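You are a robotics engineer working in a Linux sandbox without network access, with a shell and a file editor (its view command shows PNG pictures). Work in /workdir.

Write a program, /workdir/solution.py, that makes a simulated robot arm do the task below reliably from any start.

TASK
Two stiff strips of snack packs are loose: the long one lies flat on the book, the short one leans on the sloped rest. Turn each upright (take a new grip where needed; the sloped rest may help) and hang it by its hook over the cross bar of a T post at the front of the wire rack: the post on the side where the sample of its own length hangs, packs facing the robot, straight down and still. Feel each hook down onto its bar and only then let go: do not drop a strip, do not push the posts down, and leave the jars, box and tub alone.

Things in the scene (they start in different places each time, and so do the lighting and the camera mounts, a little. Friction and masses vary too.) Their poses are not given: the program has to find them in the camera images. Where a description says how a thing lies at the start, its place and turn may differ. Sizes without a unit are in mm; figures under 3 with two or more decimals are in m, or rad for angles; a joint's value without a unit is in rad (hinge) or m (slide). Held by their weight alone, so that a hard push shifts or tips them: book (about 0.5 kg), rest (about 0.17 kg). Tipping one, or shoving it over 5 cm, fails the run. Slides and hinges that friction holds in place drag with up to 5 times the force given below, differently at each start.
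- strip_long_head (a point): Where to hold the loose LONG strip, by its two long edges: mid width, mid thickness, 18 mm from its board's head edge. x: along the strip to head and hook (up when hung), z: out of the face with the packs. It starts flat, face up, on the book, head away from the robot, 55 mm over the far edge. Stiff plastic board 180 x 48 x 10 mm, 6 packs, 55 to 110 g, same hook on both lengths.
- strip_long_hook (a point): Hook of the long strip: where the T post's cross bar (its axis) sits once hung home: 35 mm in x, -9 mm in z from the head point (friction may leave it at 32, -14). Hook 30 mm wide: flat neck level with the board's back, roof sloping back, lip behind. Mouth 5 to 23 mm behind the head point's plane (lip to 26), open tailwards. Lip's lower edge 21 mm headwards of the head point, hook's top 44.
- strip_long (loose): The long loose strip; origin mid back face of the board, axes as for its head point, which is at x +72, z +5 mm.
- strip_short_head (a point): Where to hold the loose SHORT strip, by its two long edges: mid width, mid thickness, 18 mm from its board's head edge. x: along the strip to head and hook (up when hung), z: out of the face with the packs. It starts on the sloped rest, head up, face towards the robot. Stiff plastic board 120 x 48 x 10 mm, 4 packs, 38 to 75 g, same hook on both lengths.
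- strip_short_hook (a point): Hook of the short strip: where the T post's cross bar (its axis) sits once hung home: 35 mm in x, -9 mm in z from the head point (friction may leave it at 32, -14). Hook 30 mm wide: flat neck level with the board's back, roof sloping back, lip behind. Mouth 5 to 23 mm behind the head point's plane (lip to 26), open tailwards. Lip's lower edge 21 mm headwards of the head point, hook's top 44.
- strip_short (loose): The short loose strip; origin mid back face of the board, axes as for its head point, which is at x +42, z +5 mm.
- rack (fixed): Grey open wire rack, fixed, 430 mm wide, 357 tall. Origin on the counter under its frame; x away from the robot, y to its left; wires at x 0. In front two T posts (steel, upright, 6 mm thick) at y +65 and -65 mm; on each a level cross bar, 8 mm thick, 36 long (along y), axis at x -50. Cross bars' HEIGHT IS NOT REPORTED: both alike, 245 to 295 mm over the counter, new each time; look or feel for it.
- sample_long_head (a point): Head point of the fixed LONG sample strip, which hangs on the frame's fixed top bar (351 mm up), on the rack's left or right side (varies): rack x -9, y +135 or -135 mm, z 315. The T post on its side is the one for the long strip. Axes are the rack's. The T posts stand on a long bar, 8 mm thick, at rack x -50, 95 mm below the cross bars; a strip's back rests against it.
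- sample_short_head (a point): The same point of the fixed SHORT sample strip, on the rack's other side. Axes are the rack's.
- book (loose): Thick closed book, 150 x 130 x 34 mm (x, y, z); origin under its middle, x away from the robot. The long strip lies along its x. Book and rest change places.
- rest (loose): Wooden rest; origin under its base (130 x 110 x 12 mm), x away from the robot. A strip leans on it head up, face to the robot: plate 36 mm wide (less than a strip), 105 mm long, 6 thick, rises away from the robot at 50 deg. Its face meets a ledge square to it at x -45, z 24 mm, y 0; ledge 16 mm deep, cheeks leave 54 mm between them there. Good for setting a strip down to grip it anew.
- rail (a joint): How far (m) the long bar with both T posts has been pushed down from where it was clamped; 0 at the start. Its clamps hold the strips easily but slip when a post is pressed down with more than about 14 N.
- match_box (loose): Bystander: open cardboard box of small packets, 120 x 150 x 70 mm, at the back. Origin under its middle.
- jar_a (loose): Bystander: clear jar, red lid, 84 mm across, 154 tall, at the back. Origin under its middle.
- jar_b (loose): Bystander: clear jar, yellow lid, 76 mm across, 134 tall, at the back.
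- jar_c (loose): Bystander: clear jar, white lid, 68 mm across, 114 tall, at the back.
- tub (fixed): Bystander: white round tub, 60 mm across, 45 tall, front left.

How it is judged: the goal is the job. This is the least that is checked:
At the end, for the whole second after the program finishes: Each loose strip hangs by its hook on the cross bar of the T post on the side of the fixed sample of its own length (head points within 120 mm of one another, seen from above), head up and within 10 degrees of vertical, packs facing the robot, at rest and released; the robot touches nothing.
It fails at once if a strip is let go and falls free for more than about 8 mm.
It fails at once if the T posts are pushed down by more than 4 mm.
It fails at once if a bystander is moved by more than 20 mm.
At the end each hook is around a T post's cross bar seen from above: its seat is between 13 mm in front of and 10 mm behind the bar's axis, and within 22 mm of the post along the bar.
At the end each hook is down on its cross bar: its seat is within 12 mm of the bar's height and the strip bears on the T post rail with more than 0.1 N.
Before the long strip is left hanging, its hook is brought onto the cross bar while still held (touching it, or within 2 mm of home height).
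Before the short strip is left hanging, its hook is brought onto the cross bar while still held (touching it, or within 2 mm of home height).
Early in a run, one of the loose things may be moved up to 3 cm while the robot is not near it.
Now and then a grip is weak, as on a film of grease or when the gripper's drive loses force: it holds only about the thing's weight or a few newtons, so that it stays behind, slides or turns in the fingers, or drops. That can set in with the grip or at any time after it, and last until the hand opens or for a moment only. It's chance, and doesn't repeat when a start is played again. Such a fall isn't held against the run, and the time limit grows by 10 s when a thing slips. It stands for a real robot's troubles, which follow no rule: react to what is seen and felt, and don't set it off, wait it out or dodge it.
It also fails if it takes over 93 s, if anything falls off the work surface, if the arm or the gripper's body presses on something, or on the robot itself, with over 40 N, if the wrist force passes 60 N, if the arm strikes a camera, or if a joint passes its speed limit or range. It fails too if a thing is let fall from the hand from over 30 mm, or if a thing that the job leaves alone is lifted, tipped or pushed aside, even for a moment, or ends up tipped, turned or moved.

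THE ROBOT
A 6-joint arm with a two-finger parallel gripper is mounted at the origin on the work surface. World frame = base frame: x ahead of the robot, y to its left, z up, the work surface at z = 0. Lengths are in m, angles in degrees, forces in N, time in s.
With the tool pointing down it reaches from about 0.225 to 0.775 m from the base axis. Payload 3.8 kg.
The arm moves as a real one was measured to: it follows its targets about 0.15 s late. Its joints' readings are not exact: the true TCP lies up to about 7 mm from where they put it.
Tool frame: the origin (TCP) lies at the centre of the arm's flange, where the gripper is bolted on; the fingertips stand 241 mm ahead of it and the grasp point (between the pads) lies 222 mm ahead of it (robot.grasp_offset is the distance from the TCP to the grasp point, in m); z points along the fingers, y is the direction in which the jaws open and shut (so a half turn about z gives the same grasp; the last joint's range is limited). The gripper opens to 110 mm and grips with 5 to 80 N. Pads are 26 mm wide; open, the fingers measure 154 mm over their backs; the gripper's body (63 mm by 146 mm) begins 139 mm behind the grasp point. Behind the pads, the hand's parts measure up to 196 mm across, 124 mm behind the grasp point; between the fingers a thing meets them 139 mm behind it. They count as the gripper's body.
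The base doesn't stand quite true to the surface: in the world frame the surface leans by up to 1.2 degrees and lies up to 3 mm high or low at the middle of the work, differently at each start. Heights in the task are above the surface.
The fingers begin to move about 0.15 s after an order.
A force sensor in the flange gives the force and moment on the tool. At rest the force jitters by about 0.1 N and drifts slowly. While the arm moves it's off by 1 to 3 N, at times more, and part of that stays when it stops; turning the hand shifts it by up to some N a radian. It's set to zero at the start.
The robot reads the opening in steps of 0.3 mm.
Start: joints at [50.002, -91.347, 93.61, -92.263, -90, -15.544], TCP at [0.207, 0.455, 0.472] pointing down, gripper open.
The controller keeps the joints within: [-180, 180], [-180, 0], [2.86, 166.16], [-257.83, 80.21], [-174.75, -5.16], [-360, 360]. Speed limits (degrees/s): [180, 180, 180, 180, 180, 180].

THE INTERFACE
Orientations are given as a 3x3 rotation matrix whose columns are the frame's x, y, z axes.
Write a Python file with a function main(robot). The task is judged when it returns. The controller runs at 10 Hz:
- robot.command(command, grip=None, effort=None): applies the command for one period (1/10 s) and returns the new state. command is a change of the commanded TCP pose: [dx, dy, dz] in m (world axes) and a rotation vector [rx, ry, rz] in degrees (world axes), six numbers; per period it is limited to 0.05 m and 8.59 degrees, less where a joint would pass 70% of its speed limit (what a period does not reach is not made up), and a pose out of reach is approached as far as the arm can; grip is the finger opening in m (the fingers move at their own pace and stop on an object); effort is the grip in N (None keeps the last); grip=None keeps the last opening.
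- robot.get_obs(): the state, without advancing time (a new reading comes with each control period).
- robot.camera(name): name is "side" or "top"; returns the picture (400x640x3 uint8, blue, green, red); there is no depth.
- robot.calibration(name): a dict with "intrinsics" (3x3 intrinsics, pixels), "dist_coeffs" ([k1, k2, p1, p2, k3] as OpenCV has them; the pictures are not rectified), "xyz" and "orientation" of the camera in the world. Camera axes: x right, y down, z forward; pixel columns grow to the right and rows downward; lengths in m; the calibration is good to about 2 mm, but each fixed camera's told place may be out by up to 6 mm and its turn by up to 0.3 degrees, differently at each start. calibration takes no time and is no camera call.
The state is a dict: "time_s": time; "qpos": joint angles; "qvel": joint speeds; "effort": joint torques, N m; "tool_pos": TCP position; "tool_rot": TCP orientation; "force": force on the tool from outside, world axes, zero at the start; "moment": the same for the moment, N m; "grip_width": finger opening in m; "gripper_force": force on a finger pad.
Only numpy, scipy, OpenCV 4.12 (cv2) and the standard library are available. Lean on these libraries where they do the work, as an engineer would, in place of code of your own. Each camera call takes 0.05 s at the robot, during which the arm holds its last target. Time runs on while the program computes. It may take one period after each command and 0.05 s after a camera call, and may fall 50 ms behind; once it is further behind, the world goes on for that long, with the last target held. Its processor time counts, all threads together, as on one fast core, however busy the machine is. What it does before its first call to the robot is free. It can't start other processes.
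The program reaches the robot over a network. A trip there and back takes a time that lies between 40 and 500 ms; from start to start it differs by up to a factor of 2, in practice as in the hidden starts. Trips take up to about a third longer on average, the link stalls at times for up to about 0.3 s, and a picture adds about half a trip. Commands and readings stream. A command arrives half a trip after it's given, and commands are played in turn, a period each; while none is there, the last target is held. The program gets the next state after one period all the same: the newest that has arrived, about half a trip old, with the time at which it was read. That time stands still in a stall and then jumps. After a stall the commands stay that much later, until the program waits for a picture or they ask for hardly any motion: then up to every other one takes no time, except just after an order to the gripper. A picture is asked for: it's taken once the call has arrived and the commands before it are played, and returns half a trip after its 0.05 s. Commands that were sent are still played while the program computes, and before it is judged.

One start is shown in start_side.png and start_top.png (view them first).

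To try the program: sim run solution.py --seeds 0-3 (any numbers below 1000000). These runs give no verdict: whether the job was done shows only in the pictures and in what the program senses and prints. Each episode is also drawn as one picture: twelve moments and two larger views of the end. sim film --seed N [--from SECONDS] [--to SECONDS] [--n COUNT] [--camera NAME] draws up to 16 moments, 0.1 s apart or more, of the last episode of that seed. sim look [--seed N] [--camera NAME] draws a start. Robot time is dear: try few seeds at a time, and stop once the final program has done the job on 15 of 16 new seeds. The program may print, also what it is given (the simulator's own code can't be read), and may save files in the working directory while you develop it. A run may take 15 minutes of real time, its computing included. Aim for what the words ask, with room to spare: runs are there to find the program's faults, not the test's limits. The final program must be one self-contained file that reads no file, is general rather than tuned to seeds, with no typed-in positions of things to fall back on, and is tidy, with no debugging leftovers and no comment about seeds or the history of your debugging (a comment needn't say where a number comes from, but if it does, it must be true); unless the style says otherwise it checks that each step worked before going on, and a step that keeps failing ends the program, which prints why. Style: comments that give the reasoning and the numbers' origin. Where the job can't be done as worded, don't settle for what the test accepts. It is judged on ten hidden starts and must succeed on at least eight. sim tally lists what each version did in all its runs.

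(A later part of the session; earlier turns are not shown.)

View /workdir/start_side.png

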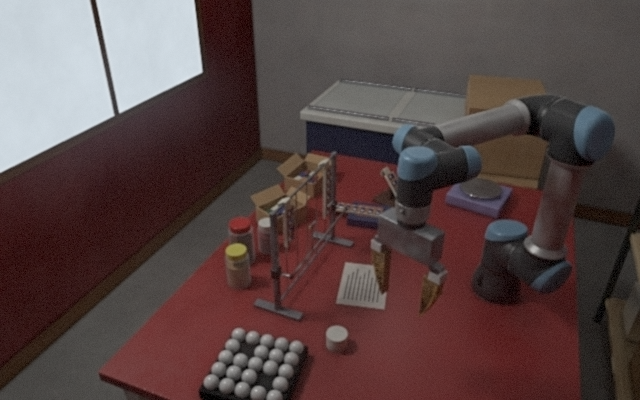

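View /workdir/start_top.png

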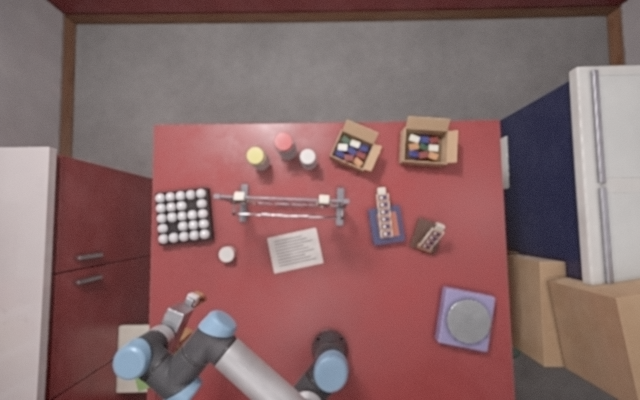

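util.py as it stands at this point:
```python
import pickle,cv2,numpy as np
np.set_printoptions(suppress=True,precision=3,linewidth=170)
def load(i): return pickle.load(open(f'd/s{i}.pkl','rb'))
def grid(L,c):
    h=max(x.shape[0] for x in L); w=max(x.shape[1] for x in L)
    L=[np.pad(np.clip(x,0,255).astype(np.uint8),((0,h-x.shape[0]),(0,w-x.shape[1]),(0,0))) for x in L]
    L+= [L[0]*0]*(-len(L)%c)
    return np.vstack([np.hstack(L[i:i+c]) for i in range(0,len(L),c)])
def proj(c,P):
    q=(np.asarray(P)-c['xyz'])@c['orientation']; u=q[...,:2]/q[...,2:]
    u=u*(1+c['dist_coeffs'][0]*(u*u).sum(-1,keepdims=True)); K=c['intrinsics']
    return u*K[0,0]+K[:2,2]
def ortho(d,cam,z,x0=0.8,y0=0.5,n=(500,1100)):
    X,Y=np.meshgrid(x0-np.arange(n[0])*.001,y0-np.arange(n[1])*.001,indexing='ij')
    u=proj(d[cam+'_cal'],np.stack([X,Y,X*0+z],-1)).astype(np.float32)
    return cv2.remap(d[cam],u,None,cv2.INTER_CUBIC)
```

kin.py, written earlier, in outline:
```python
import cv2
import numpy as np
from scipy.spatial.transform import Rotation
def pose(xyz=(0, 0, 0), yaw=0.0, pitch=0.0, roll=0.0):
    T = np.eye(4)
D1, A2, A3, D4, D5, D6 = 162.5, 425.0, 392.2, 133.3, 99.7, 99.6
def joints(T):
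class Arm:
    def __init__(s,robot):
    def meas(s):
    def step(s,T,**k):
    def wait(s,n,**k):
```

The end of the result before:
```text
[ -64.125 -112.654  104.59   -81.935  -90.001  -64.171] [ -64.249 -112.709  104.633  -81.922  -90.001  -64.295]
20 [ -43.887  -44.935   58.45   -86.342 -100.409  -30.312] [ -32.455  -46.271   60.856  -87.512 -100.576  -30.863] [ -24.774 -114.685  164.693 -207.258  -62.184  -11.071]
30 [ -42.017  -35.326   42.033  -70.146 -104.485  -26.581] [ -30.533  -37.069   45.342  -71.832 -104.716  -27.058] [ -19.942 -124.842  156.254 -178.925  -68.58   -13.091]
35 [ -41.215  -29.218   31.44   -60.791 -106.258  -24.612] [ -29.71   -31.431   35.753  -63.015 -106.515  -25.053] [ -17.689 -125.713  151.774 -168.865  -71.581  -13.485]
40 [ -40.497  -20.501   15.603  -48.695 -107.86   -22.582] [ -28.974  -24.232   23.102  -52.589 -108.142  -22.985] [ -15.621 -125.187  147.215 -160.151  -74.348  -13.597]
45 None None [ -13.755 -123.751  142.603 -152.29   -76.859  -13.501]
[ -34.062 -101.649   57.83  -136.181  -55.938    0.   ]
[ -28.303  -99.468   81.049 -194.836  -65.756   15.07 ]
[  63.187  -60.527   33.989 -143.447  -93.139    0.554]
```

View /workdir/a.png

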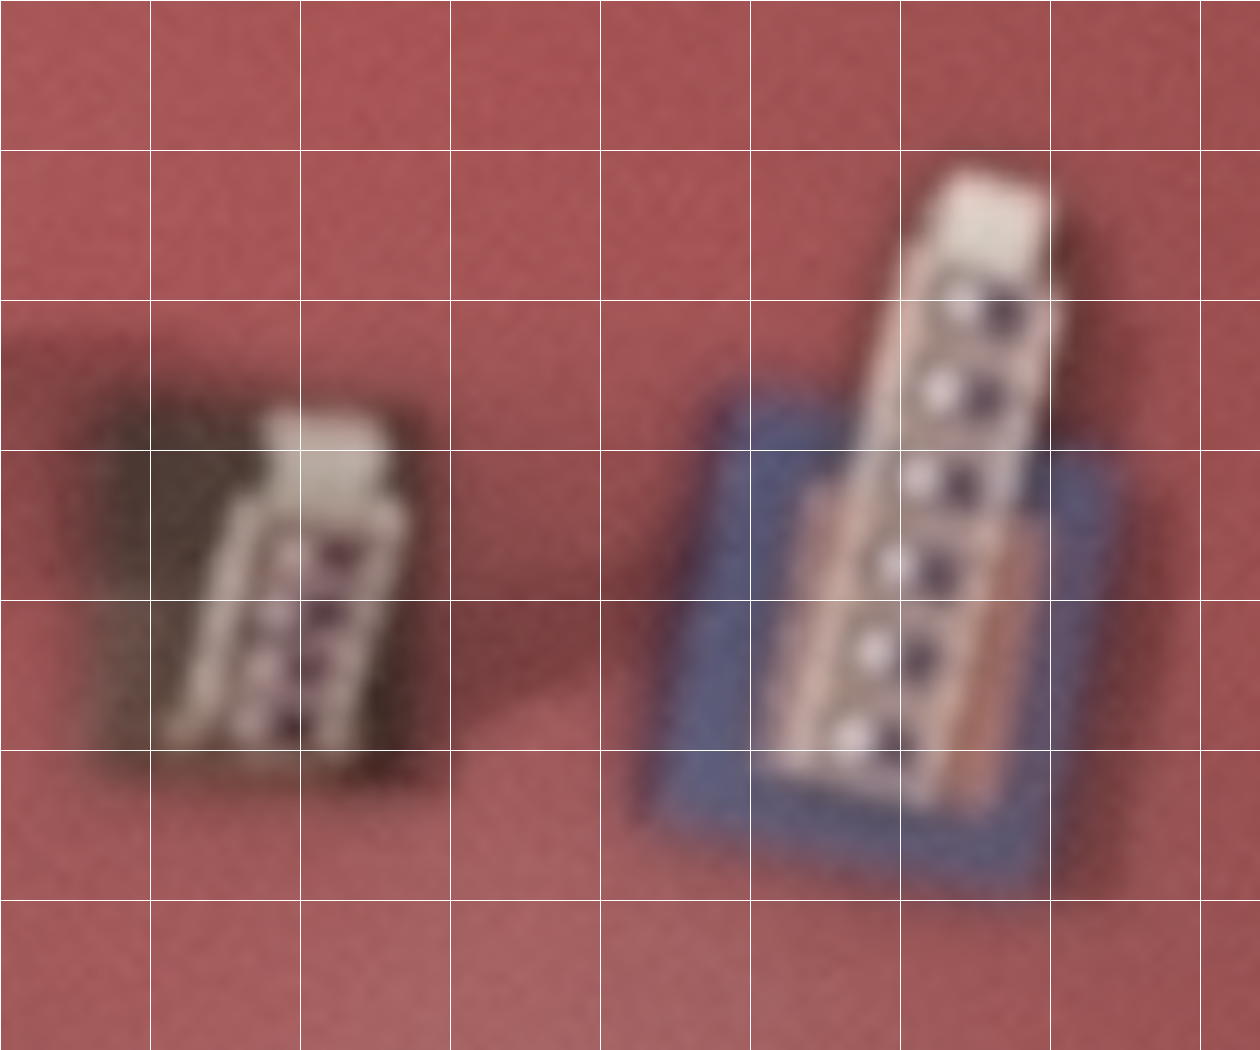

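```bash
cd /workdir; cat kin.py > probe2.py; cat >> probe2.py <<'E'
import pickle
def main(robot):
    a=Arm(robot); S=[]
    def snap(n):
        a.wait(5); S.append(dict(n=n,T=a.meas(),w=a.o['grip_width']*1000,top=np.mean([robot.camera('top') for _ in range(2)],0).astype(np.uint8),side=robot.camera('side'),top_cal=robot.calibration('top'),side_cal=robot.calibration('side')))
        print(n,(a.meas()-a.T)[:3,3].round(1),a.o['grip_width'],a.o['gripper_force'],a.o['force'].round(2),a.o['moment'].round(3)); a.T=a.meas()
    a.move(pose((400,200,280),0,135),18); snap('front')
    a.move(pose((400,-150,280),0,170),16); snap('mid')
    G=pose((540,-423,39),-13.3,210)
    a.move(G@pose((0,0,-20))+np.pad([[70]],((2,1),(3,0))),22); a.wait(1,grip=.085); snap('pre'); a.move(G,10); snap('at')
    for i in range(10):
        a.wait(1,grip=0.03,effort=30); print(a.o['grip_width'],a.o['gripper_force'],a.o['force'].round(2))
    a.move(pose((0,0,60))@G,8); snap('lift')
    a.move(pose((480,-200,400),0,170),20)
    a.move(pose((560,0,750),0,120),25); snap('up')
    H=pose((540,30,1020),0,90)
    a.move(H,20); snap('h0')
    a.move(H@pose(yaw=90),20); snap('h90')
    H=pose((480,30,1020),0,60)
    a.move(H@pose(yaw=179),22); snap('h180')
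    H=pose((430,30,1050),0,30)
    a.move(H@pose(yaw=179),22); snap('face')
    pickle.dump(S,open('d/show.pkl','wb'))
E
sim run probe2.py --seeds 2; python3 - <<'E'
from util import *
S=pickle.load(open('d/show.pkl','rb'))
cv2.imwrite('a.png',grid([cv2.resize(s['top'],None,fx=1.5,fy=1.5,interpolation=cv2.INTER_CUBIC) for s in S[-4:]],2))
L=[]
for c in('top','side'):
  for s in S[:5]:
    u=proj(s[c+'_cal'],s['T'][:3,3]/1000)
    L.append(cv2.resize(cv2.getRectSubPix(s[c],(95,95),tuple(u)),None,fx=4,fy=4,interpolation=cv2.INTER_CUBIC)); cv2.circle(L[-1],(190,190),2,(0,255,0))
cv2.imwrite('b.png',grid(L,5))
E
```

View /workdir/a.png

View /workdir/b.png

```text
seed 2: ran (31.28 s)
  peaks (forces smoothed over 0.04 s; joint_speed as a share of its limit): {'wrist_N': 2.12, 'joint_speed': 0.47}
  printed:
    front [0. 0. 0.] 0.110536 0.0 [-3.4  -1.53 -0.42] [0.005 1.831 0.08 ]
    mid [ 0. -0.  0.] 0.110536 0.0 [-1.93 -0.95  0.6 ] [0.055 0.44  0.029]
    pre [ 0. -0. -0.] 0.084924 0.0 [-2.92 -1.13 -0.23] [-0.277 -1.291  0.004]
    at [-0.1 -0.   0. ] 0.084924 0.0 [-2.6  -1.97  0.53] [-0.257 -1.295  0.006]
    0.084924 0.0 [-2.63 -1.93  0.56]
    0.084587 0.0 [-2.66 -2.01  0.38]
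    0.055942 0.0 [-2.95 -1.87  0.52]
    0.045495 29.99633683435425 [-2.8  -1.94  0.56]
    0.045495 29.99636772151873 [-2.71 -1.8   0.57]
    0.045495 29.99634286955552 [-2.72 -2.05  0.72]
    0.045495 29.996269143686618 [-2.95 -1.79  0.49]
    0.045495 29.996633802101922 [-2.57 -2.1   0.63]
    0.045495 29.996311396719932 [-2.71 -2.08  0.82]
    0.045495 29.99673435595117 [-2.57 -2.02  0.55]
    lift [ 0.1 -0.  -0.1] 0.045495 29.994510515230104 [-1.69 -1.91 -1.69] [-0.306 -1.488 -0.008]
    up [-0.  -0.  -0.1] 0.045495 29.994485232769392 [-3.03 -2.02 -2.05] [1.000e-03 2.511e+00 1.030e-01]
    h0 [ 0.1 -0.  -0. ] 0.045495 29.994595923989635 [-3.03 -1.94 -3.04] [-0.036  2.931  0.099]
    h90 [ 0.  -0.1 -0.1] 0.045495 29.996097871130587 [-3.64  0.88 -4.5 ] [-0.071  2.871  0.023]
    h180 [-0. -0. -0.] 0.045495 29.99520268974279 [-3.03  3.09 -2.78] [ 2.000e-03  2.525e+00 -3.000e-02]
    face [-0.  0.  0.] 0.045495 29.994633898899572 [-2.67  3.17 -2.81] [-0.005  1.416 -0.031]
seed 2 drawn, picture: /workdir/pics/film_15_2.png
1 run
```

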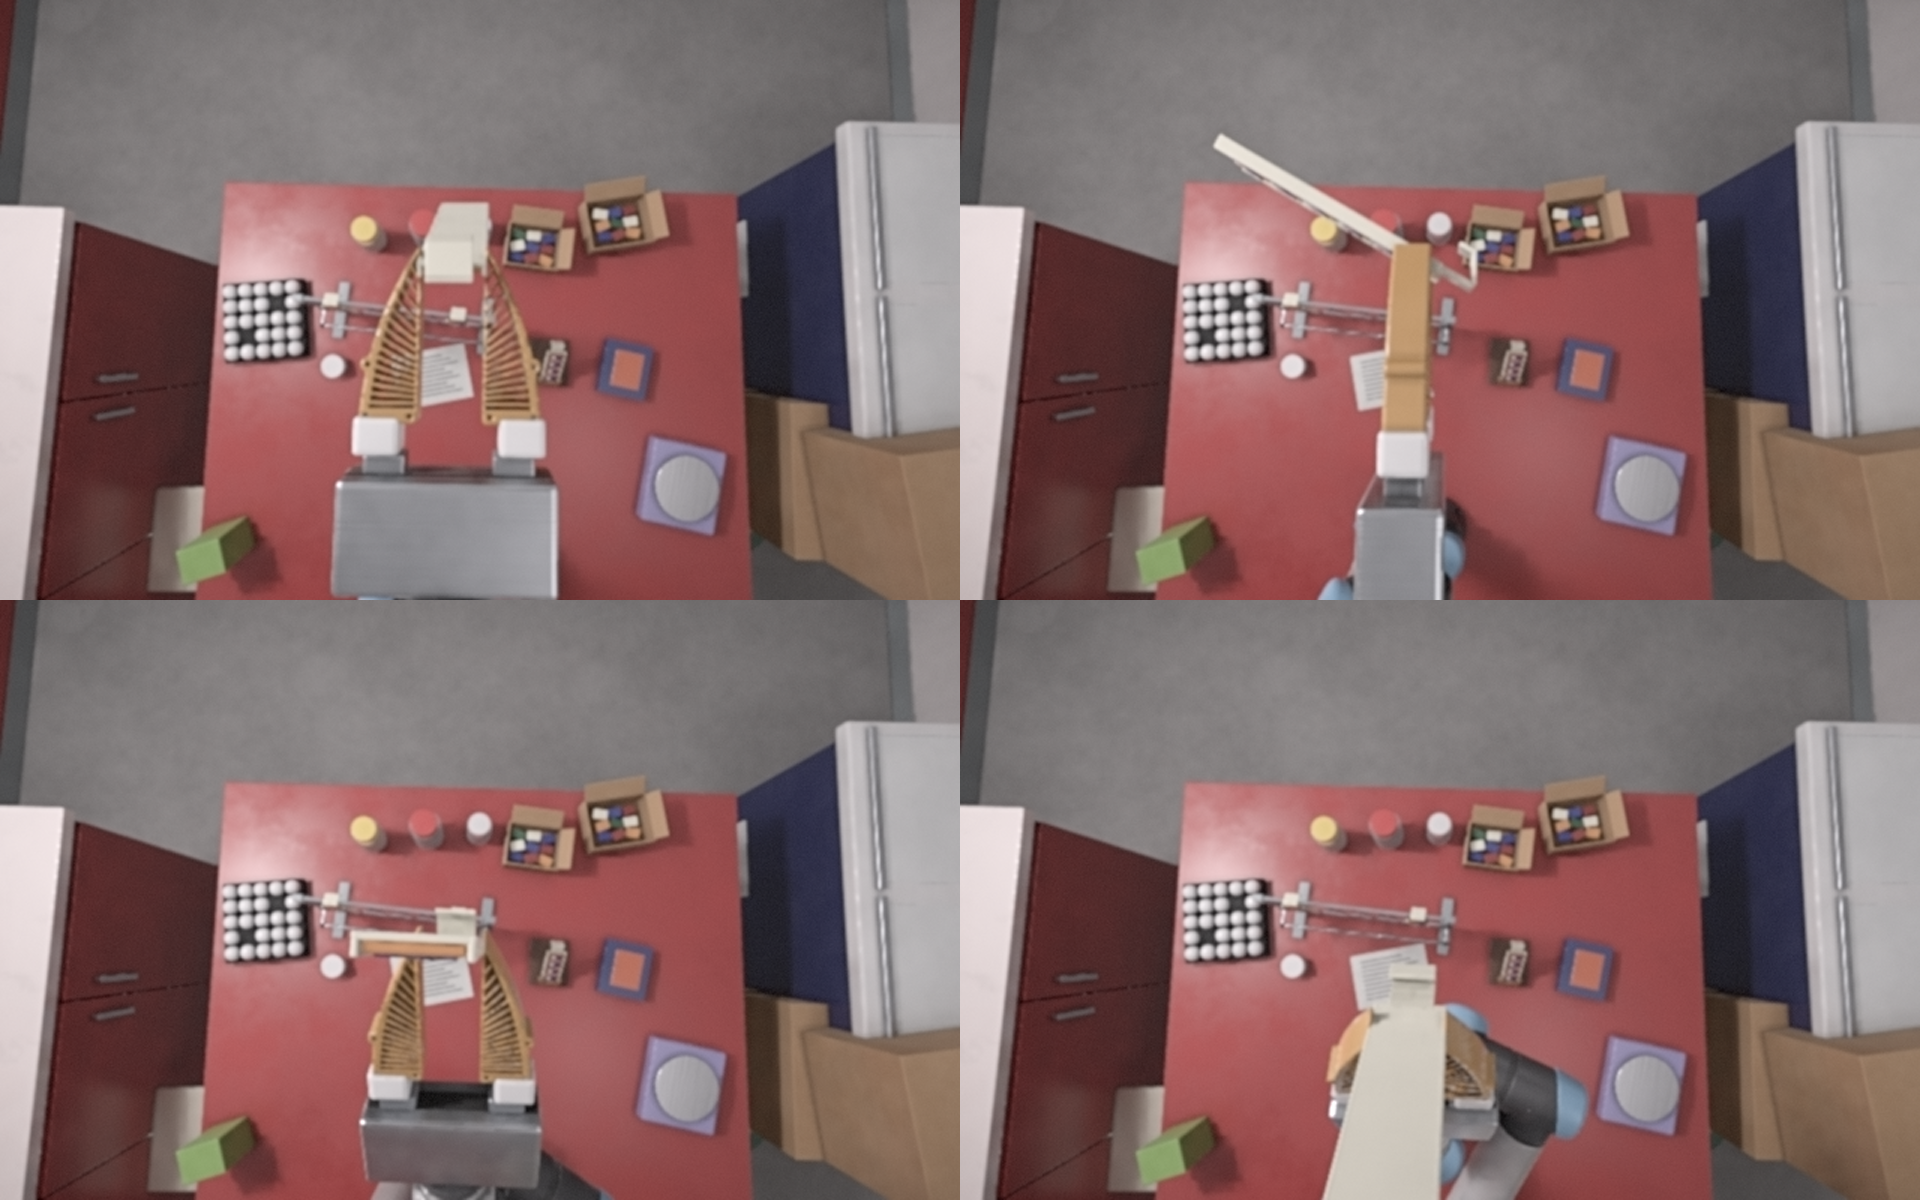

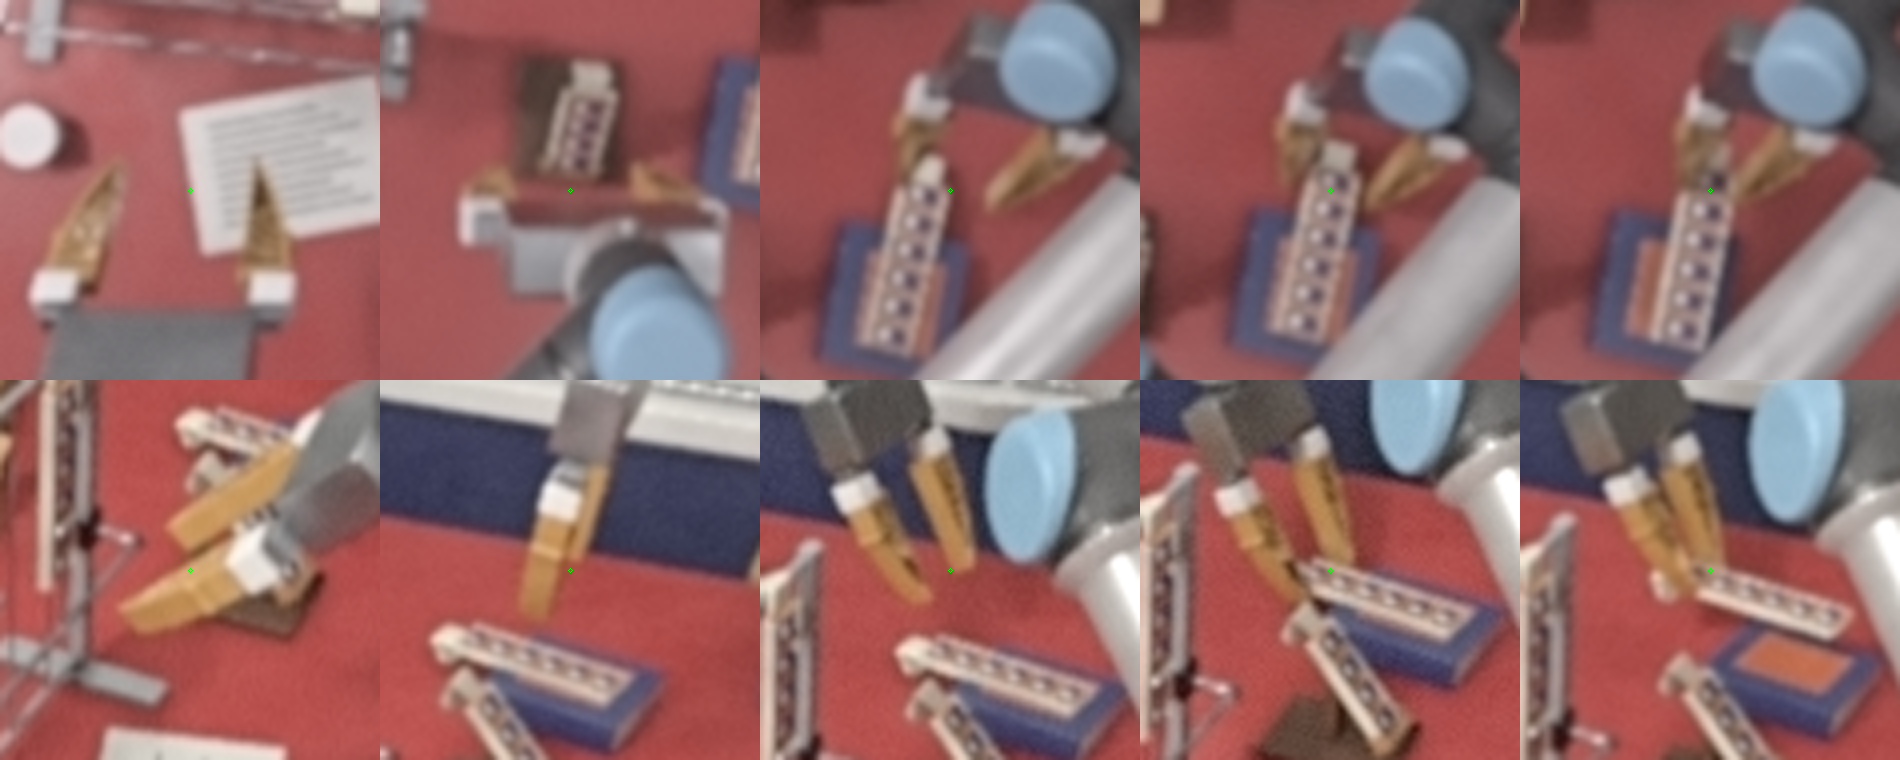

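```bash
cd /workdir; python3 - <<'E'
import re
t=open('probe2.py').read()
i=t.index("    H=pose((540,30,1020)"); 
t=t[:i]+"""    a.move(pose((440,30,900),0,120)@pose(yaw=179),30); snap('face')
    pickle.dump(S,open('d/show2.pkl','wb'))
"""
t=re.sub(r"; snap\('(front|mid|pre|at|lift|up)'\)","",t).replace("; print(a.o['grip_width'],a.o['gripper_force'],a.o['force'].round(2))","").replace('(540,-423,39)','(540,-423,33)')
open('probe3.py','w').write(t)
E
sim run probe3.py --seeds 2; cat >> util.py <<'E'
def plane(img,c,T,a,b,ra,rb,off=(0,0,0),k=4,g=20):
    A,B=np.meshgrid(np.arange(ra[0],ra[1],1/k),np.arange(rb[0],rb[1],1/k))
    P=np.zeros(A.shape+(3,))+off; P[...,a]=A; P[...,b]=B
    im=cv2.remap(img,proj(c,(P@T[:3,:3].T+T[:3,3])/1000).astype(np.float32),None,cv2.INTER_CUBIC); o=im.copy()
    for v in range(-1000,1000,g):
        if ra[0]<=v<ra[1]: x=int((v-ra[0])*k); o[:,x]=(0,255,0); cv2.putText(o,str(v),(x,12),0,.4,(255,255,255));cv2.putText(im,str(v),(x,12),0,.4,(255,255,255))
        if rb[0]<=v<rb[1]: x=int((v-rb[0])*k); o[x]=(0,255,0); cv2.putText(o,str(v),(0,x),0,.4,(255,255,255));cv2.putText(im,str(v),(0,x),0,.4,(255,255,255))
    return cv2.addWeighted(im,.7,o,.3,0)
E
python3 - <<'E'
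from util import *; from kin import *
S={s['n']:s for f in ('show','show2') for s in pickle.load(open(f'd/{f}.pkl','rb'))}
L=[]
s=S['h0'];L.append(plane(s['top'],s['top_cal'],s['T'],1,2,(-90,90),(-230,50),(-13,0,0)))
s=S['h90'];L.append(plane(s['top'],s['top_cal'],s['T'],0,2,(-90,90),(-230,50),(0,30,0)))
s=S['face'];L.append(plane(s['top'],s['top_cal'],s['T']@np.linalg.inv(pose(pitch=210)),1,0,(-50,50),(-190,60),(0,0,5)))
cv2.imwrite('a.png',grid(L,3)[:,:1850])
E
```

View /workdir/a.png

```text
seed 2: ran (18.29 s)
  peaks (forces smoothed over 0.04 s; joint_speed as a share of its limit): {'wrist_N': 1.7, 'joint_speed': 0.45}
  printed:
    face [ 1.4 -0.3 -4.4] 0.045832 29.99326622521039 [-2.57  3.35 -1.48] [ 0.018  2.567 -0.024]
seed 2 drawn, picture: /workdir/pics/film_16_2.png
1 run
```

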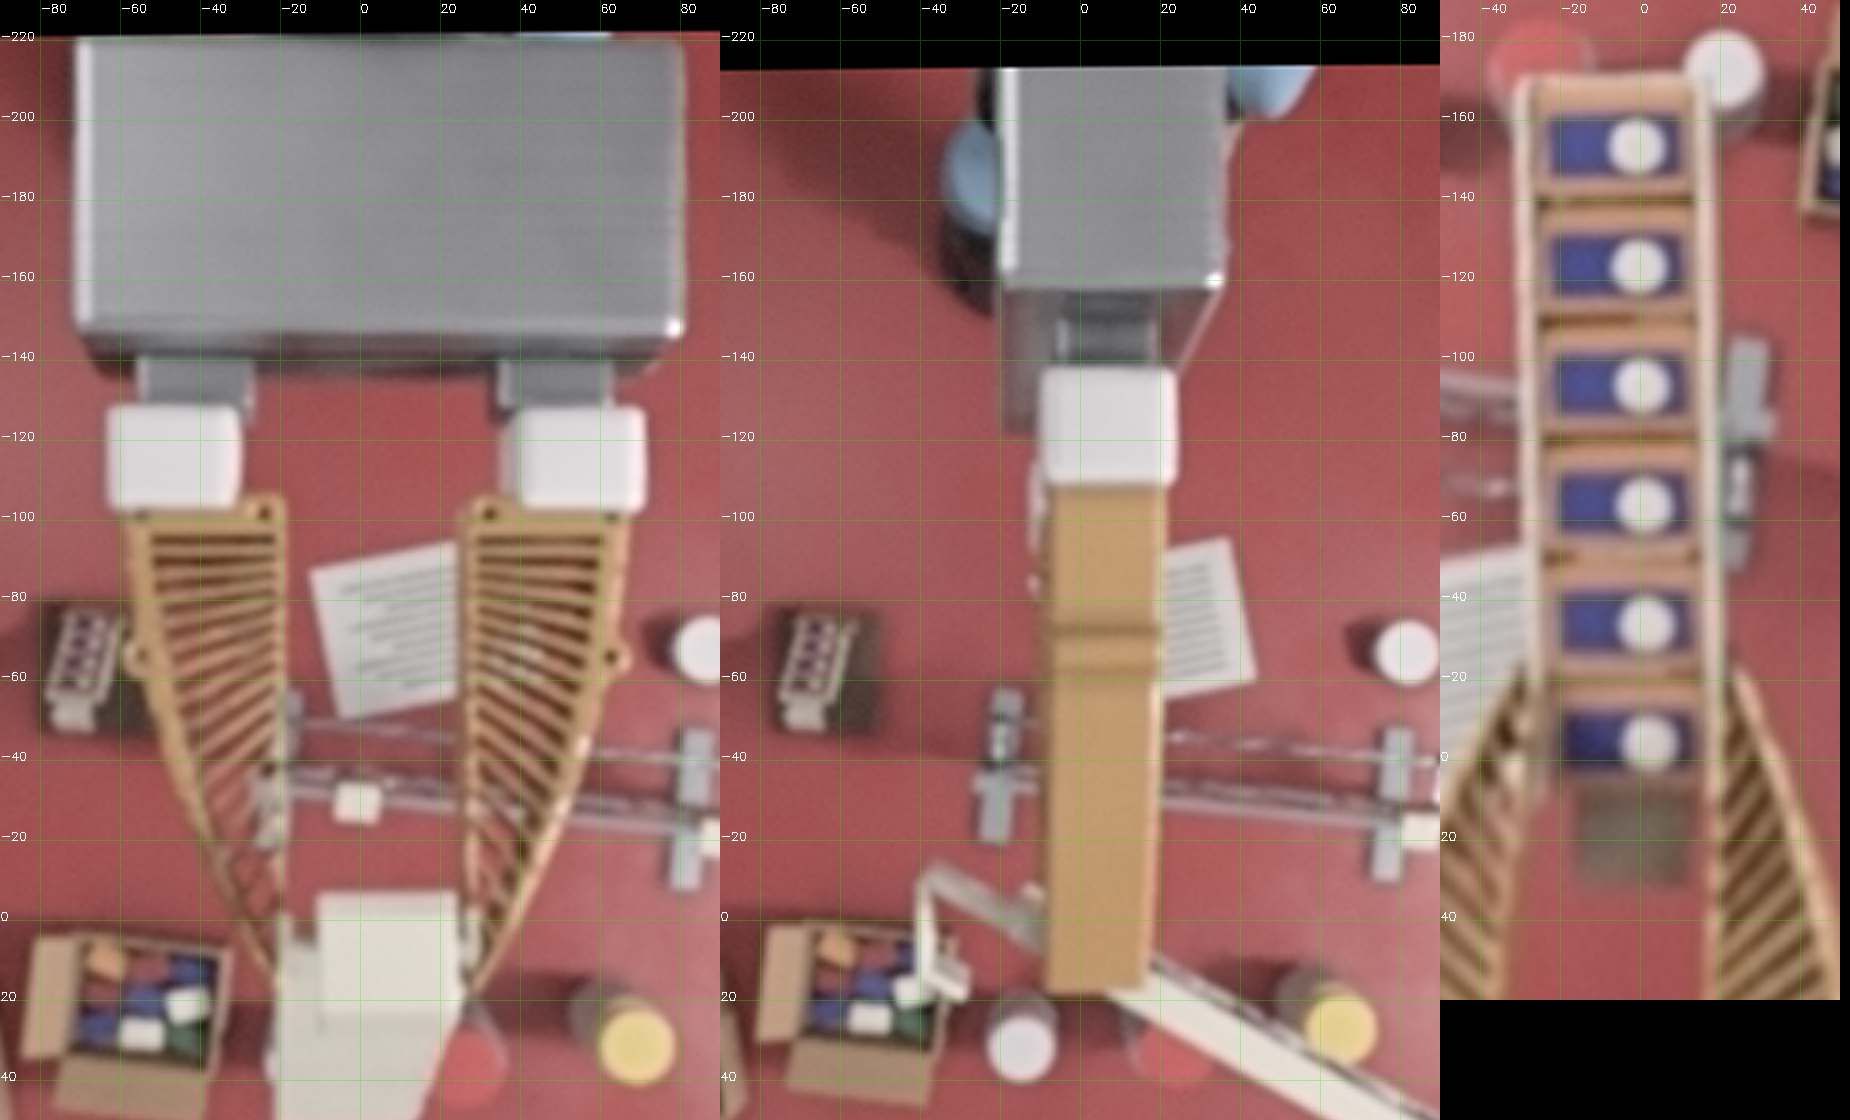

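```bash
cd /workdir; mkdir -p src; cat > src/a_geom.py <<'E'
from collections import namedtuple
from functools import lru_cache
from itertools import product

import cv2
import numpy as np
from scipy.spatial.transform import Rotation

cv2.setNumThreads(1)
inv, norm = np.linalg.inv, np.linalg.norm


def pose(xyz=(0, 0, 0), yaw=0.0, pitch=0.0, roll=0.0):
    T = np.eye(4)
    T[:3, :3] = Rotation.from_euler("ZYX", [yaw, pitch, roll], degrees=True).as_matrix()
    T[:3, 3] = xyz
    return T


def shift(x=0.0, y=0.0, z=0.0):
    T = np.eye(4)
    T[:3, 3] = x, y, z
    return T


def apply(T, points):
    return np.asarray(points, float) @ T[:3, :3].T + T[:3, 3]


def yaw_of(T):
    """Heading of a frame, read from its y axis, so that it holds at any pitch."""
    return np.degrees(np.arctan2(-T[0, 1], T[1, 1]))


def slope_of(T):
    """A strip's slope: 0 flat and face up, 90 head up, 180 face down."""
    return (np.degrees(np.arctan2(T[2, 0], T[2, 2])) + 90) % 360 - 90

E
cat > src/b_models.py <<'E'

# ---------------------------------------------------------------- shapes
# Sizes that the task does not give, and the colours (blue, green, red, in good
# light), were read off camera pictures.

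CREAM, TAN, LABEL = (195, 210, 220), (125, 155, 200), (125, 75, 75)
WHITE, ORANGE, GREY = (215, 212, 218), (75, 130, 180), (145, 142, 145)
STEEL, BLACK = (160, 155, 180), (35, 32, 38)
LENGTH = {"long": 180, "short": 120}
HEAD_EDGE = 18                      # the board's head edge, from the head point
SEAT = np.array([35.0, 0, -9])      # the cross bar's axis in a hung strip's frame
POST_X, POST_Y, RAIL_DROP = -50, 65, 95

# Faces are painted from far to near by the anchor of the piece they belong to.
Mesh = namedtuple("Mesh", "corners normals anchors shades colours")


def prism(outline, axis, low, high, colour, anchor=None):
    """Faces of a convex outline drawn out along an axis; the first is the high end."""
    a, b = (np.insert(np.array(outline, float), axis, v, axis=1) for v in (low, high))
    centre = (a + b).mean(0) / 2
    faces = []
    for f in [b, a] + [np.array([a[i - 1], a[i], b[i], b[i - 1]]) for i in range(len(a))]:
        n = np.cross(f[1] - f[0], f[2] - f[0])
        n *= np.sign(n @ (f[0] - centre)) / norm(n)
        padded = f[np.minimum(np.arange(8), len(f) - 1)]
        faces.append((padded, n, centre if anchor is None else anchor, colour))
    return faces


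def box(x, y, z, colour, anchor=None):
    return prism([(x[0], y[0]), (x[1], y[0]), (x[1], y[1]), (x[0], y[1])], 2, *z, colour, anchor)


def disc(u, v, radius):
    angles = np.radians(np.arange(22.5, 360, 45))
    return np.c_[u + radius * np.cos(angles), v + radius * np.sin(angles)]


def mesh(faces):
    """Faces of one colour that look the same way share a shade, which the fit adapts."""
    corners, normals, anchors, colours = (np.array(v, float) for v in zip(*faces))
    facing = np.c_[normals, -normals].argmax(1)
    kinds, shades = np.unique(np.c_[colours, facing], axis=0, return_inverse=True)
    return Mesh(corners, normals, anchors, shades.ravel(), kinds[:, :3])


@lru_cache
def strip_mesh(name):
    """A strip in the frame of its head point."""
    tail, head = HEAD_EDGE - LENGTH[name], (0, 0, 0)
    faces = box((tail, HEAD_EDGE), (-24, 24), (-5, 5), CREAM, head)
    faces += box((tail, HEAD_EDGE), (-20, 20), (4, 5), TAN, head)[:1]
    for x in range(tail + 15, HEAD_EDGE, 30):
        faces += box((x - 8, x + 8), (-16, 16), (5, 6), LABEL, head)[:1]
        faces += prism(disc(x, 5, 7), 2, 5, 6.5, WHITE, head)[:1]
    faces += box((HEAD_EDGE, 44), (-15, 15), (-5, -2), CREAM, (10, 0, 0))
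    faces += prism([(44, -4), (41, -4), (31, -23), (33, -26)], 1, -15, 15, CREAM, (12, 0, -2))
    faces += box((21, 33), (-15, 15), (-26, -23), CREAM, (10, 0, -4))
    return mesh(faces)


@lru_cache
def hand_mesh(opening):
    """Fingers and their white mounts, in the frame of the grasp point."""
    outline = np.array([(0, 18.6), (1, 18.6), (21, -20), (29, -40), (35, -62), (39, -102), (0, -102)])
    faces, half = [], opening / 2
    for s in (1, -1):
        faces += prism((outline + (half, 0)) * (s, 1), 0, -13, 13, ORANGE, (0, s * 150, 0))
        faces += box((-15, 15), (s * (half + 10), s * (half + 43)), (-126, -102), WHITE, (0, s * 150, -20))
    return mesh(faces + box((-25, 25), (-73, 73), (-212, -139), GREY, (0, 0, -400)))


@lru_cache
def frame_mesh():
    faces = prism(disc(0, 351, 5), 1, -215, 215, GREY) + prism(disc(0, 50, 4), 1, -215, 215, GREY)
    for y in (215, -215):
        faces += box((-90, 60), (y - 14, y + 14), (0, 8), GREY)
        faces += box((-8, 8), (y - 8, y + 8), (8, 357), GREY, (0, y, 100))
    return mesh(faces)


@lru_cache
def rail_mesh():
    """Long bar, clamps and T posts; z is 0 at the cross bars."""
    z = -RAIL_DROP
    faces = prism(disc(POST_X, z, 4), 1, -215, 215, STEEL)
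    for s in (1, -1):
        faces += prism(disc(POST_X, s * POST_Y, 3), 2, z, 0, STEEL)
        faces += prism(disc(POST_X, 0, 4), 1, s * POST_Y - 18, s * POST_Y + 18, STEEL)
        faces += prism(disc(s * 215, z, 4), 0, POST_X, -12, STEEL)
        faces += box((-12, 12), (s * 215 - 12, s * 215 + 12), (z - 12, z + 12), BLACK)
    return mesh(faces)


def rack_scene(rack, height, long_side):
    scene = [(frame_mesh(), rack), (rail_mesh(), rack @ shift(z=height))]
    for name, s in (("long", long_side), ("short", -long_side)):
        scene.append((strip_mesh(name), rack @ pose((-9, 135 * s, 315), pitch=-90)))
    return scene

E
cat > src/c_vision.py <<'E'

# ---------------------------------------------------------------- vision
# A pixel covers 3 to 4 mm, so single features are too coarse. Instead a scene (a
# list of meshes with their poses) is drawn and moved until it matches the pictures.

# Brightness and two colour differences; the cameras blur the latter more.
OPPONENT = np.array([[0.114, 0.587, 0.299], [-0.081, -0.419, 0.5], [0.5, -0.331, -0.169]], np.float32)
LUMA_BLUR, CHROMA_BLUR = 0.8, 1.4
OVERSAMPLE = 4


def blur(image, sigma):
    return cv2.GaussianBlur(image, (0, 0), sigma)


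def lens(image):
    return np.dstack([blur(image[..., 0], LUMA_BLUR), blur(image[..., 1:], CHROMA_BLUR)])


class Camera:
    def __init__(self, calibration):
        self.K, self.k1 = calibration["intrinsics"], calibration["dist_coeffs"][0]
        self.distortion = calibration["dist_coeffs"]
        self.xyz, self.R = calibration["xyz"] * 1000, calibration["orientation"]

    def project(self, points):
        # Written out, since cv2.projectPoints also works out a Jacobian and is too slow here.
        q = (points - self.xyz) @ self.R
        u = q[..., :2] / q[..., 2:]
        u = u * (1 + self.k1 * (u * u).sum(-1, keepdims=True))
        return u * np.diag(self.K)[:2] + self.K[:2, 2]

    def at_height(self, pixel, z):
        u = cv2.undistortPoints(np.array([[pixel]], float), self.K, self.distortion)
        ray = self.R @ np.append(u, 1)
        return self.xyz + ray * (z - self.xyz[2]) / ray[2]

    def window(self, scene, margin):
        """The pixel slices (rows, columns) that hold a scene."""
        px = np.vstack([self.project(apply(T, m.corners.reshape(-1, 3))) for m, T in scene])
        low = np.clip(px.min(0) - margin, 0, (632, 392)).astype(int)
        high = np.clip(px.max(0) + margin, low + 8, (640, 400)).astype(int)
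        return slice(low[1], high[1]), slice(low[0], high[0])

    def paint(self, scene, window):
        """An oversampled map of the scene's shade numbers; 0 is the background."""
        rows, cols = window
        faces, first = [], 1
        for m, T in scene:
            eye = (self.xyz - T[:3, 3]) @ T[:3, :3]
            seen = ((eye - m.corners[:, 0]) * m.normals).sum(1) > 0
            px = self.project(apply(T, m.corners[seen])) - (cols.start, rows.start)
            px = np.rint(((px + 0.5) * OVERSAMPLE - 0.5) * 16).astype(np.int32)
            faces += zip(-norm(eye - m.anchors[seen], axis=1), px, m.shades[seen] + first)
            first += len(m.colours)
        size = np.array([rows.stop - rows.start, cols.stop - cols.start])
        shades = np.zeros(size * OVERSAMPLE, np.uint8)
        for _, px, shade in sorted(faces, key=lambda f: f[0]):
            cv2.fillConvexPoly(shades, px, int(shade), shift=4)
        return shades

    def draw(self, scene, window, colours):
        """The scene's colours times its coverage, and the coverage as a fourth channel."""
        table = np.zeros((256, 4), np.float32)
        table[1:len(colours) + 1] = np.c_[colours, np.ones(len(colours))]
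        fine = table.take(self.paint(scene, window), axis=0)
        return cv2.resize(fine, None, fx=1 / OVERSAMPLE, fy=1 / OVERSAMPLE, interpolation=cv2.INTER_AREA)

    def mask(self, scene, grow):
        mask = np.zeros((400, 640), np.uint8)
        if scene:
            window = self.window(scene, 1)
            fine = cv2.compare(self.paint(scene, window), 0, cv2.CMP_GT)
            mask[window] = cv2.resize(fine, mask[window].shape[::-1], interpolation=cv2.INTER_AREA) > 0
        return cv2.dilate(mask, cv2.getStructuringElement(cv2.MORPH_ELLIPSE, (2 * grow + 1,) * 2))


class View:
    """A picture, what is known to be behind the things in it, and what hides them."""

    def __init__(self, camera, picture):
        self.camera, self.picture = camera, picture
        self.image = cv2.transform(picture.astype(np.float32), OPPONENT)
        self.behind = None
        self.hidden = np.zeros(picture.shape[:2], np.uint8)


def fill_in(image, hole):
    """The image with the hole filled from its surroundings, near ones first."""
    known = (hole == 0).astype(np.float32)[..., None]
    sums = np.dstack([image * known, known])
    sums = blur(sums, 1.5) + 0.01 * blur(sums, 5) + 1e-6 * (sums.mean((0, 1)) + 1e-6)
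    return np.where(known > 0, image, sums[..., :3] / sums[..., 3:])


class Comparison:
    """Compares one view with scenes close to a given one, in colours adapted to the light."""

    def __init__(self, view, scene):
        self.camera = camera = view.camera
        self.window = window = camera.window(scene, 6)
        self.image = view.image[window]
        near = camera.mask(scene, 2)[window]
        self.behind = fill_in(self.image, near) if view.behind is None else view.behind[window]
        self.used = (near > 0) & (view.hidden[window] == 0)
        self.colours = nominal = np.vstack([m.colours for m, _ in scene]) @ OPPONENT.T
        self.weight, self.match = np.zeros((self.used.sum(), 1)), 0.0
        if self.used.sum() < 30:
            return

        # How much of each pixel each shade covers.
        shades = camera.paint(scene, window)
        rows, cols = np.nonzero(shades)
        shape = (*self.used.shape, len(nominal))
        index = np.ravel_multi_index((rows // OVERSAMPLE, cols // OVERSAMPLE, shades[rows, cols] - 1), shape)
        cover = np.bincount(index, minlength=np.prod(shape)).reshape(shape).astype(np.float32) / OVERSAMPLE ** 2
        luma, chroma = (blur(cover, s)[self.used] for s in (LUMA_BLUR, CHROMA_BLUR))
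        seen, behind = self.image[self.used], self.behind[self.used]

        # One gain for the light as a whole, then a ridge regression for each shade.
        self.colours = nominal.copy()
        for c, A in enumerate((luma, chroma, chroma)):
            own = seen[:, c] - (1 - A.sum(1)) * behind[:, c]
            drawn = A @ nominal[:, c]
            if c == 0:
                gain = np.clip(own @ drawn / (drawn @ drawn + 1e-6), 0.15, 1.4)
            stiffness = np.diag(2 + 0.1 * A.sum(0))
            self.colours[:, c] = gain * nominal[:, c] + np.linalg.solve(A.T @ A + stiffness, A.T @ (own - gain * drawn))

        # Patches that match badly (clutter, shadows, glints) count for less.
        misfit = np.zeros(self.used.shape, np.float32)
        misfit[self.used] = (self.difference(scene) ** 2).sum(1)
        local = blur(misfit, 1.5)[self.used]
        self.weight = 0.3 / np.sqrt(local + np.median(local) + 4)[:, None]
        self.match = 1 - np.sqrt(misfit).sum() / norm(seen - behind, axis=1).sum()

    def predict(self, scene):
        drawn = self.camera.draw(scene, self.window, self.colours)
        cover = lens(np.repeat(drawn[..., 3:], 3, axis=2))
        return lens(drawn[..., :3]) + (1 - cover) * self.behind

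    def difference(self, scene):
        return (self.predict(scene) - self.image)[self.used]

    def residual(self, scene):
        return (self.difference(scene) * self.weight).ravel()


def fit(views, scene_of, spread, start=None, rounds=8):
    """Gauss-Newton fit of a scene's parameters, each expected to be 0 +- spread.

    Colours and weights are renewed in every round, hence no stock solver. Returns the
    parameters and, for each view, the share of the contrast that the scene explains.
    """
    spread = np.array(spread, float)
    p = np.zeros(len(spread)) if start is None else np.array(start, float)
    steps = np.minimum(spread / 2, 1.0)
    for _ in range(rounds):
        comparisons = [Comparison(v, scene_of(p)) for v in views]

        def residual(q):
            scene = scene_of(q)
            return np.concatenate([c.residual(scene) for c in comparisons] + [q / spread])

        r = residual(p)
        J = np.array([residual(p + d) - r for d in np.diag(steps)]).T / steps
        move = np.linalg.solve(J.T @ J, -J.T @ r)
        move = min((move, 2 * move, 4 * move), key=lambda m: norm(residual(p + m)))
        p, steps = p + move, -steps
        if np.abs(move / steps).max() < 0.25:
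            break
    return p, np.array([c.match for c in comparisons])


def paleness(view):
    """High on grey and cream, low on the red counter, and much the same in any light."""
    _, green, red = cv2.split(blur(view.picture.astype(np.float32), 0.6))
    return np.clip(green / (red + 10), 0, 1)


def search_rack(top):
    """Rough rack pose: where its feet, top bar and sample hooks stand out, seen from above."""
    green = np.log(top.picture[..., 1].astype(np.float32) + 10)
    pale = paleness(top)
    ridge = np.clip(np.minimum(2 * (pale - blur(pale, 5)), green - blur(green, 5)), -0.2, 0.2)
    cell = 4
    x, y = np.meshgrid(np.arange(250, 900, cell), np.arange(-700, 700, cell), indexing="ij")
    feet = list(product(range(-80, 60, 10), (-215, 215)))
    bar = [(0, v) for v in range(-200, 201, 20)] + list(product((-8, 0, 8), (-143, -135, -127, 127, 135, 143)))
    layers = []
    for z, points in ((8, feet), (355, bar)):
        px = top.camera.project(np.dstack([x, y, np.full_like(x, z)])).astype(np.float32)
        layers.append((cv2.remap(ridge, px, None, cv2.INTER_LINEAR), np.array(points)))
    found = []
    for yaw in np.arange(-24, 25, 1.5):
        turn = pose(yaw=yaw)[:2, :2]
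        score = sum(np.roll(layer, -d, (0, 1)) for layer, points in layers
                    for d in np.rint(points @ turn.T / cell).astype(int))
        i = score.argmax()
        found.append((score.flat[i], x.flat[i], y.flat[i], yaw))
    _, x, y, yaw = max(found)
    return pose((x, y, 0), yaw)

E
cat > build.sh <<'E'
cat src/[0a-z]_*.py > solution.py
E
sh build.sh; cat >> util.py <<'E'
def show(S,view,scene,k=4):
    c=S.Comparison(view,scene); M=np.linalg.inv(S.OPPONENT); g=200/np.percentile(c.image[...,0],99.5)
    a=cv2.transform(c.image,M)*g; b=cv2.transform(c.predict(scene).astype(np.float32),M)*g
    return [cv2.resize(x,None,fx=k,fy=k,interpolation=cv2.INTER_CUBIC) for x in (a,b,128+2*(a-b))]
def views(S,d,suf=''): return [S.View(S.Camera(d[n+'_cal']),d[n+suf]) for n in ('top','side')]
E
cat > t1.py <<'E'
from util import *; import solution as S; from solution import *; import time
from util import grid
L=[];R={}
for i in range(12):
    V=views(S,load(i)); t=time.process_time(); R0=search_rack(V[0]); t1=time.process_time()
    best=max(((Comparison(V[1],rack_scene(R0,h,s)).match,h,s) for h in (250,260,270,280,290) for s in (1,-1)))
    _,h,s=best
    f=lambda p:rack_scene(R0@pose(p[:3],*p[3:6]),h+p[6],s)
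    p=np.zeros(7)
    for k in range(2):
        q,_=fit(V[1:],lambda q:[(m,shift(*q)@T) for m,T in f(p)],[8,8,8]); V[1].camera.xyz-=q
        p,m=fit(V,f,[20,20,5,3,.7,.7,20],p)
    print(i,R0[:2,3],yaw_of(R0).round(1),h,s,p,m,q,round(t1-t,2),round(time.process_time()-t1,2))
    R[i]=(R0@pose(p[:3],*p[3:6]),h+p[6],s,V[1].camera.xyz)
    if i in(2,): L+=show(S,V[0],f(p))+show(S,V[1],f(p),5)
pickle.dump(R,open('d/racks.pkl','wb'))
cv2.imwrite('a.png',np.vstack([grid([np.hstack(L[:3]),np.zeros((1,1900,3))],1)[:len(L[0])],grid([np.hstack(L[3:]),np.zeros((1,1900,3))],1)[:len(L[3])]]))
E
export OMP_NUM_THREADS=1; python3 t1.py
```

View /workdir/a.png

```text
0 [618. 168.] -7.5 260 -1 [-3.302  1.387 -5.027  0.753  0.528  0.905 14.588] [0.589 0.469] [ 5.013 -9.429 -6.029] 0.12 3.53
1 [606. 252.] 6.0 280 1 [-7.407  2.017 -1.556  0.094  1.49   0.471  5.111] [0.578 0.483] [  6.481 -13.474  -8.89 ] 0.13 2.82
2 [570. 196.] -6.0 260 -1 [ 2.464  3.187 -1.644  0.793 -0.308  1.572 -7.135] [0.428 0.5  ] [ 2.434 -5.218 -3.74 ] 0.11 2.87
3 [650. 168.] 1.5 270 -1 [ 5.052 -2.261 -1.95  -0.097 -0.643  0.605  0.898] [0.423 0.444] [ 5.199 -9.69  -5.955] 0.11 1.85
4 [590. 216.] -6.0 290 1 [-4.58   1.599  1.951  0.481  1.196  0.229 -4.568] [0.534 0.45 ] [-0.16   0.465  0.458] 0.1 2.57
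5 [614. 220.] -3.0 270 -1 [-2.811  3.856 -2.009  0.288  0.67   1.246  2.567] [0.42  0.433] [-1.054  2.663  3.566] 0.1 2.74
6 [594. 196.] -1.5 290 -1 [-3.762  2.433  3.866  0.078  1.048  0.372 -8.634] [0.566 0.424] [ 1.874 -2.473  0.018] 0.11 2.85
7 [614. 192.] -3.0 260 1 [  0.243   3.656   2.571  -0.114   0.003   1.643 -14.154] [0.399 0.398] [ 5.537 -8.308 -3.855] 0.1 2.91
8 [582. 196.] 4.5 250 -1 [-2.081 -0.261 -3.288 -0.08   0.598  0.537 12.064] [0.544 0.388] [-0.693 -0.509  0.658] 0.18 2.37
9 [630. 232.] 3.0 260 -1 [-3.14   1.329 -0.405  0.962  0.731  0.192  3.724] [0.459 0.491] [-1.373  2.32   2.04 ] 0.1 2.56
10 [606. 164.] -4.5 270 1 [-5.699  2.586 -2.484 -0.434  0.904  0.906  7.396] [0.557 0.489] [ 2.289 -3.243 -2.586] 0.1 3.01
11 [558. 164.] -6.0 270 -1 [ 2.626 -1.017  4.139 -0.039 -0.153 -0.084 -9.086] [0.518 0.391] [ 1.998 -4.089 -3.641] 0.09 2.81
```

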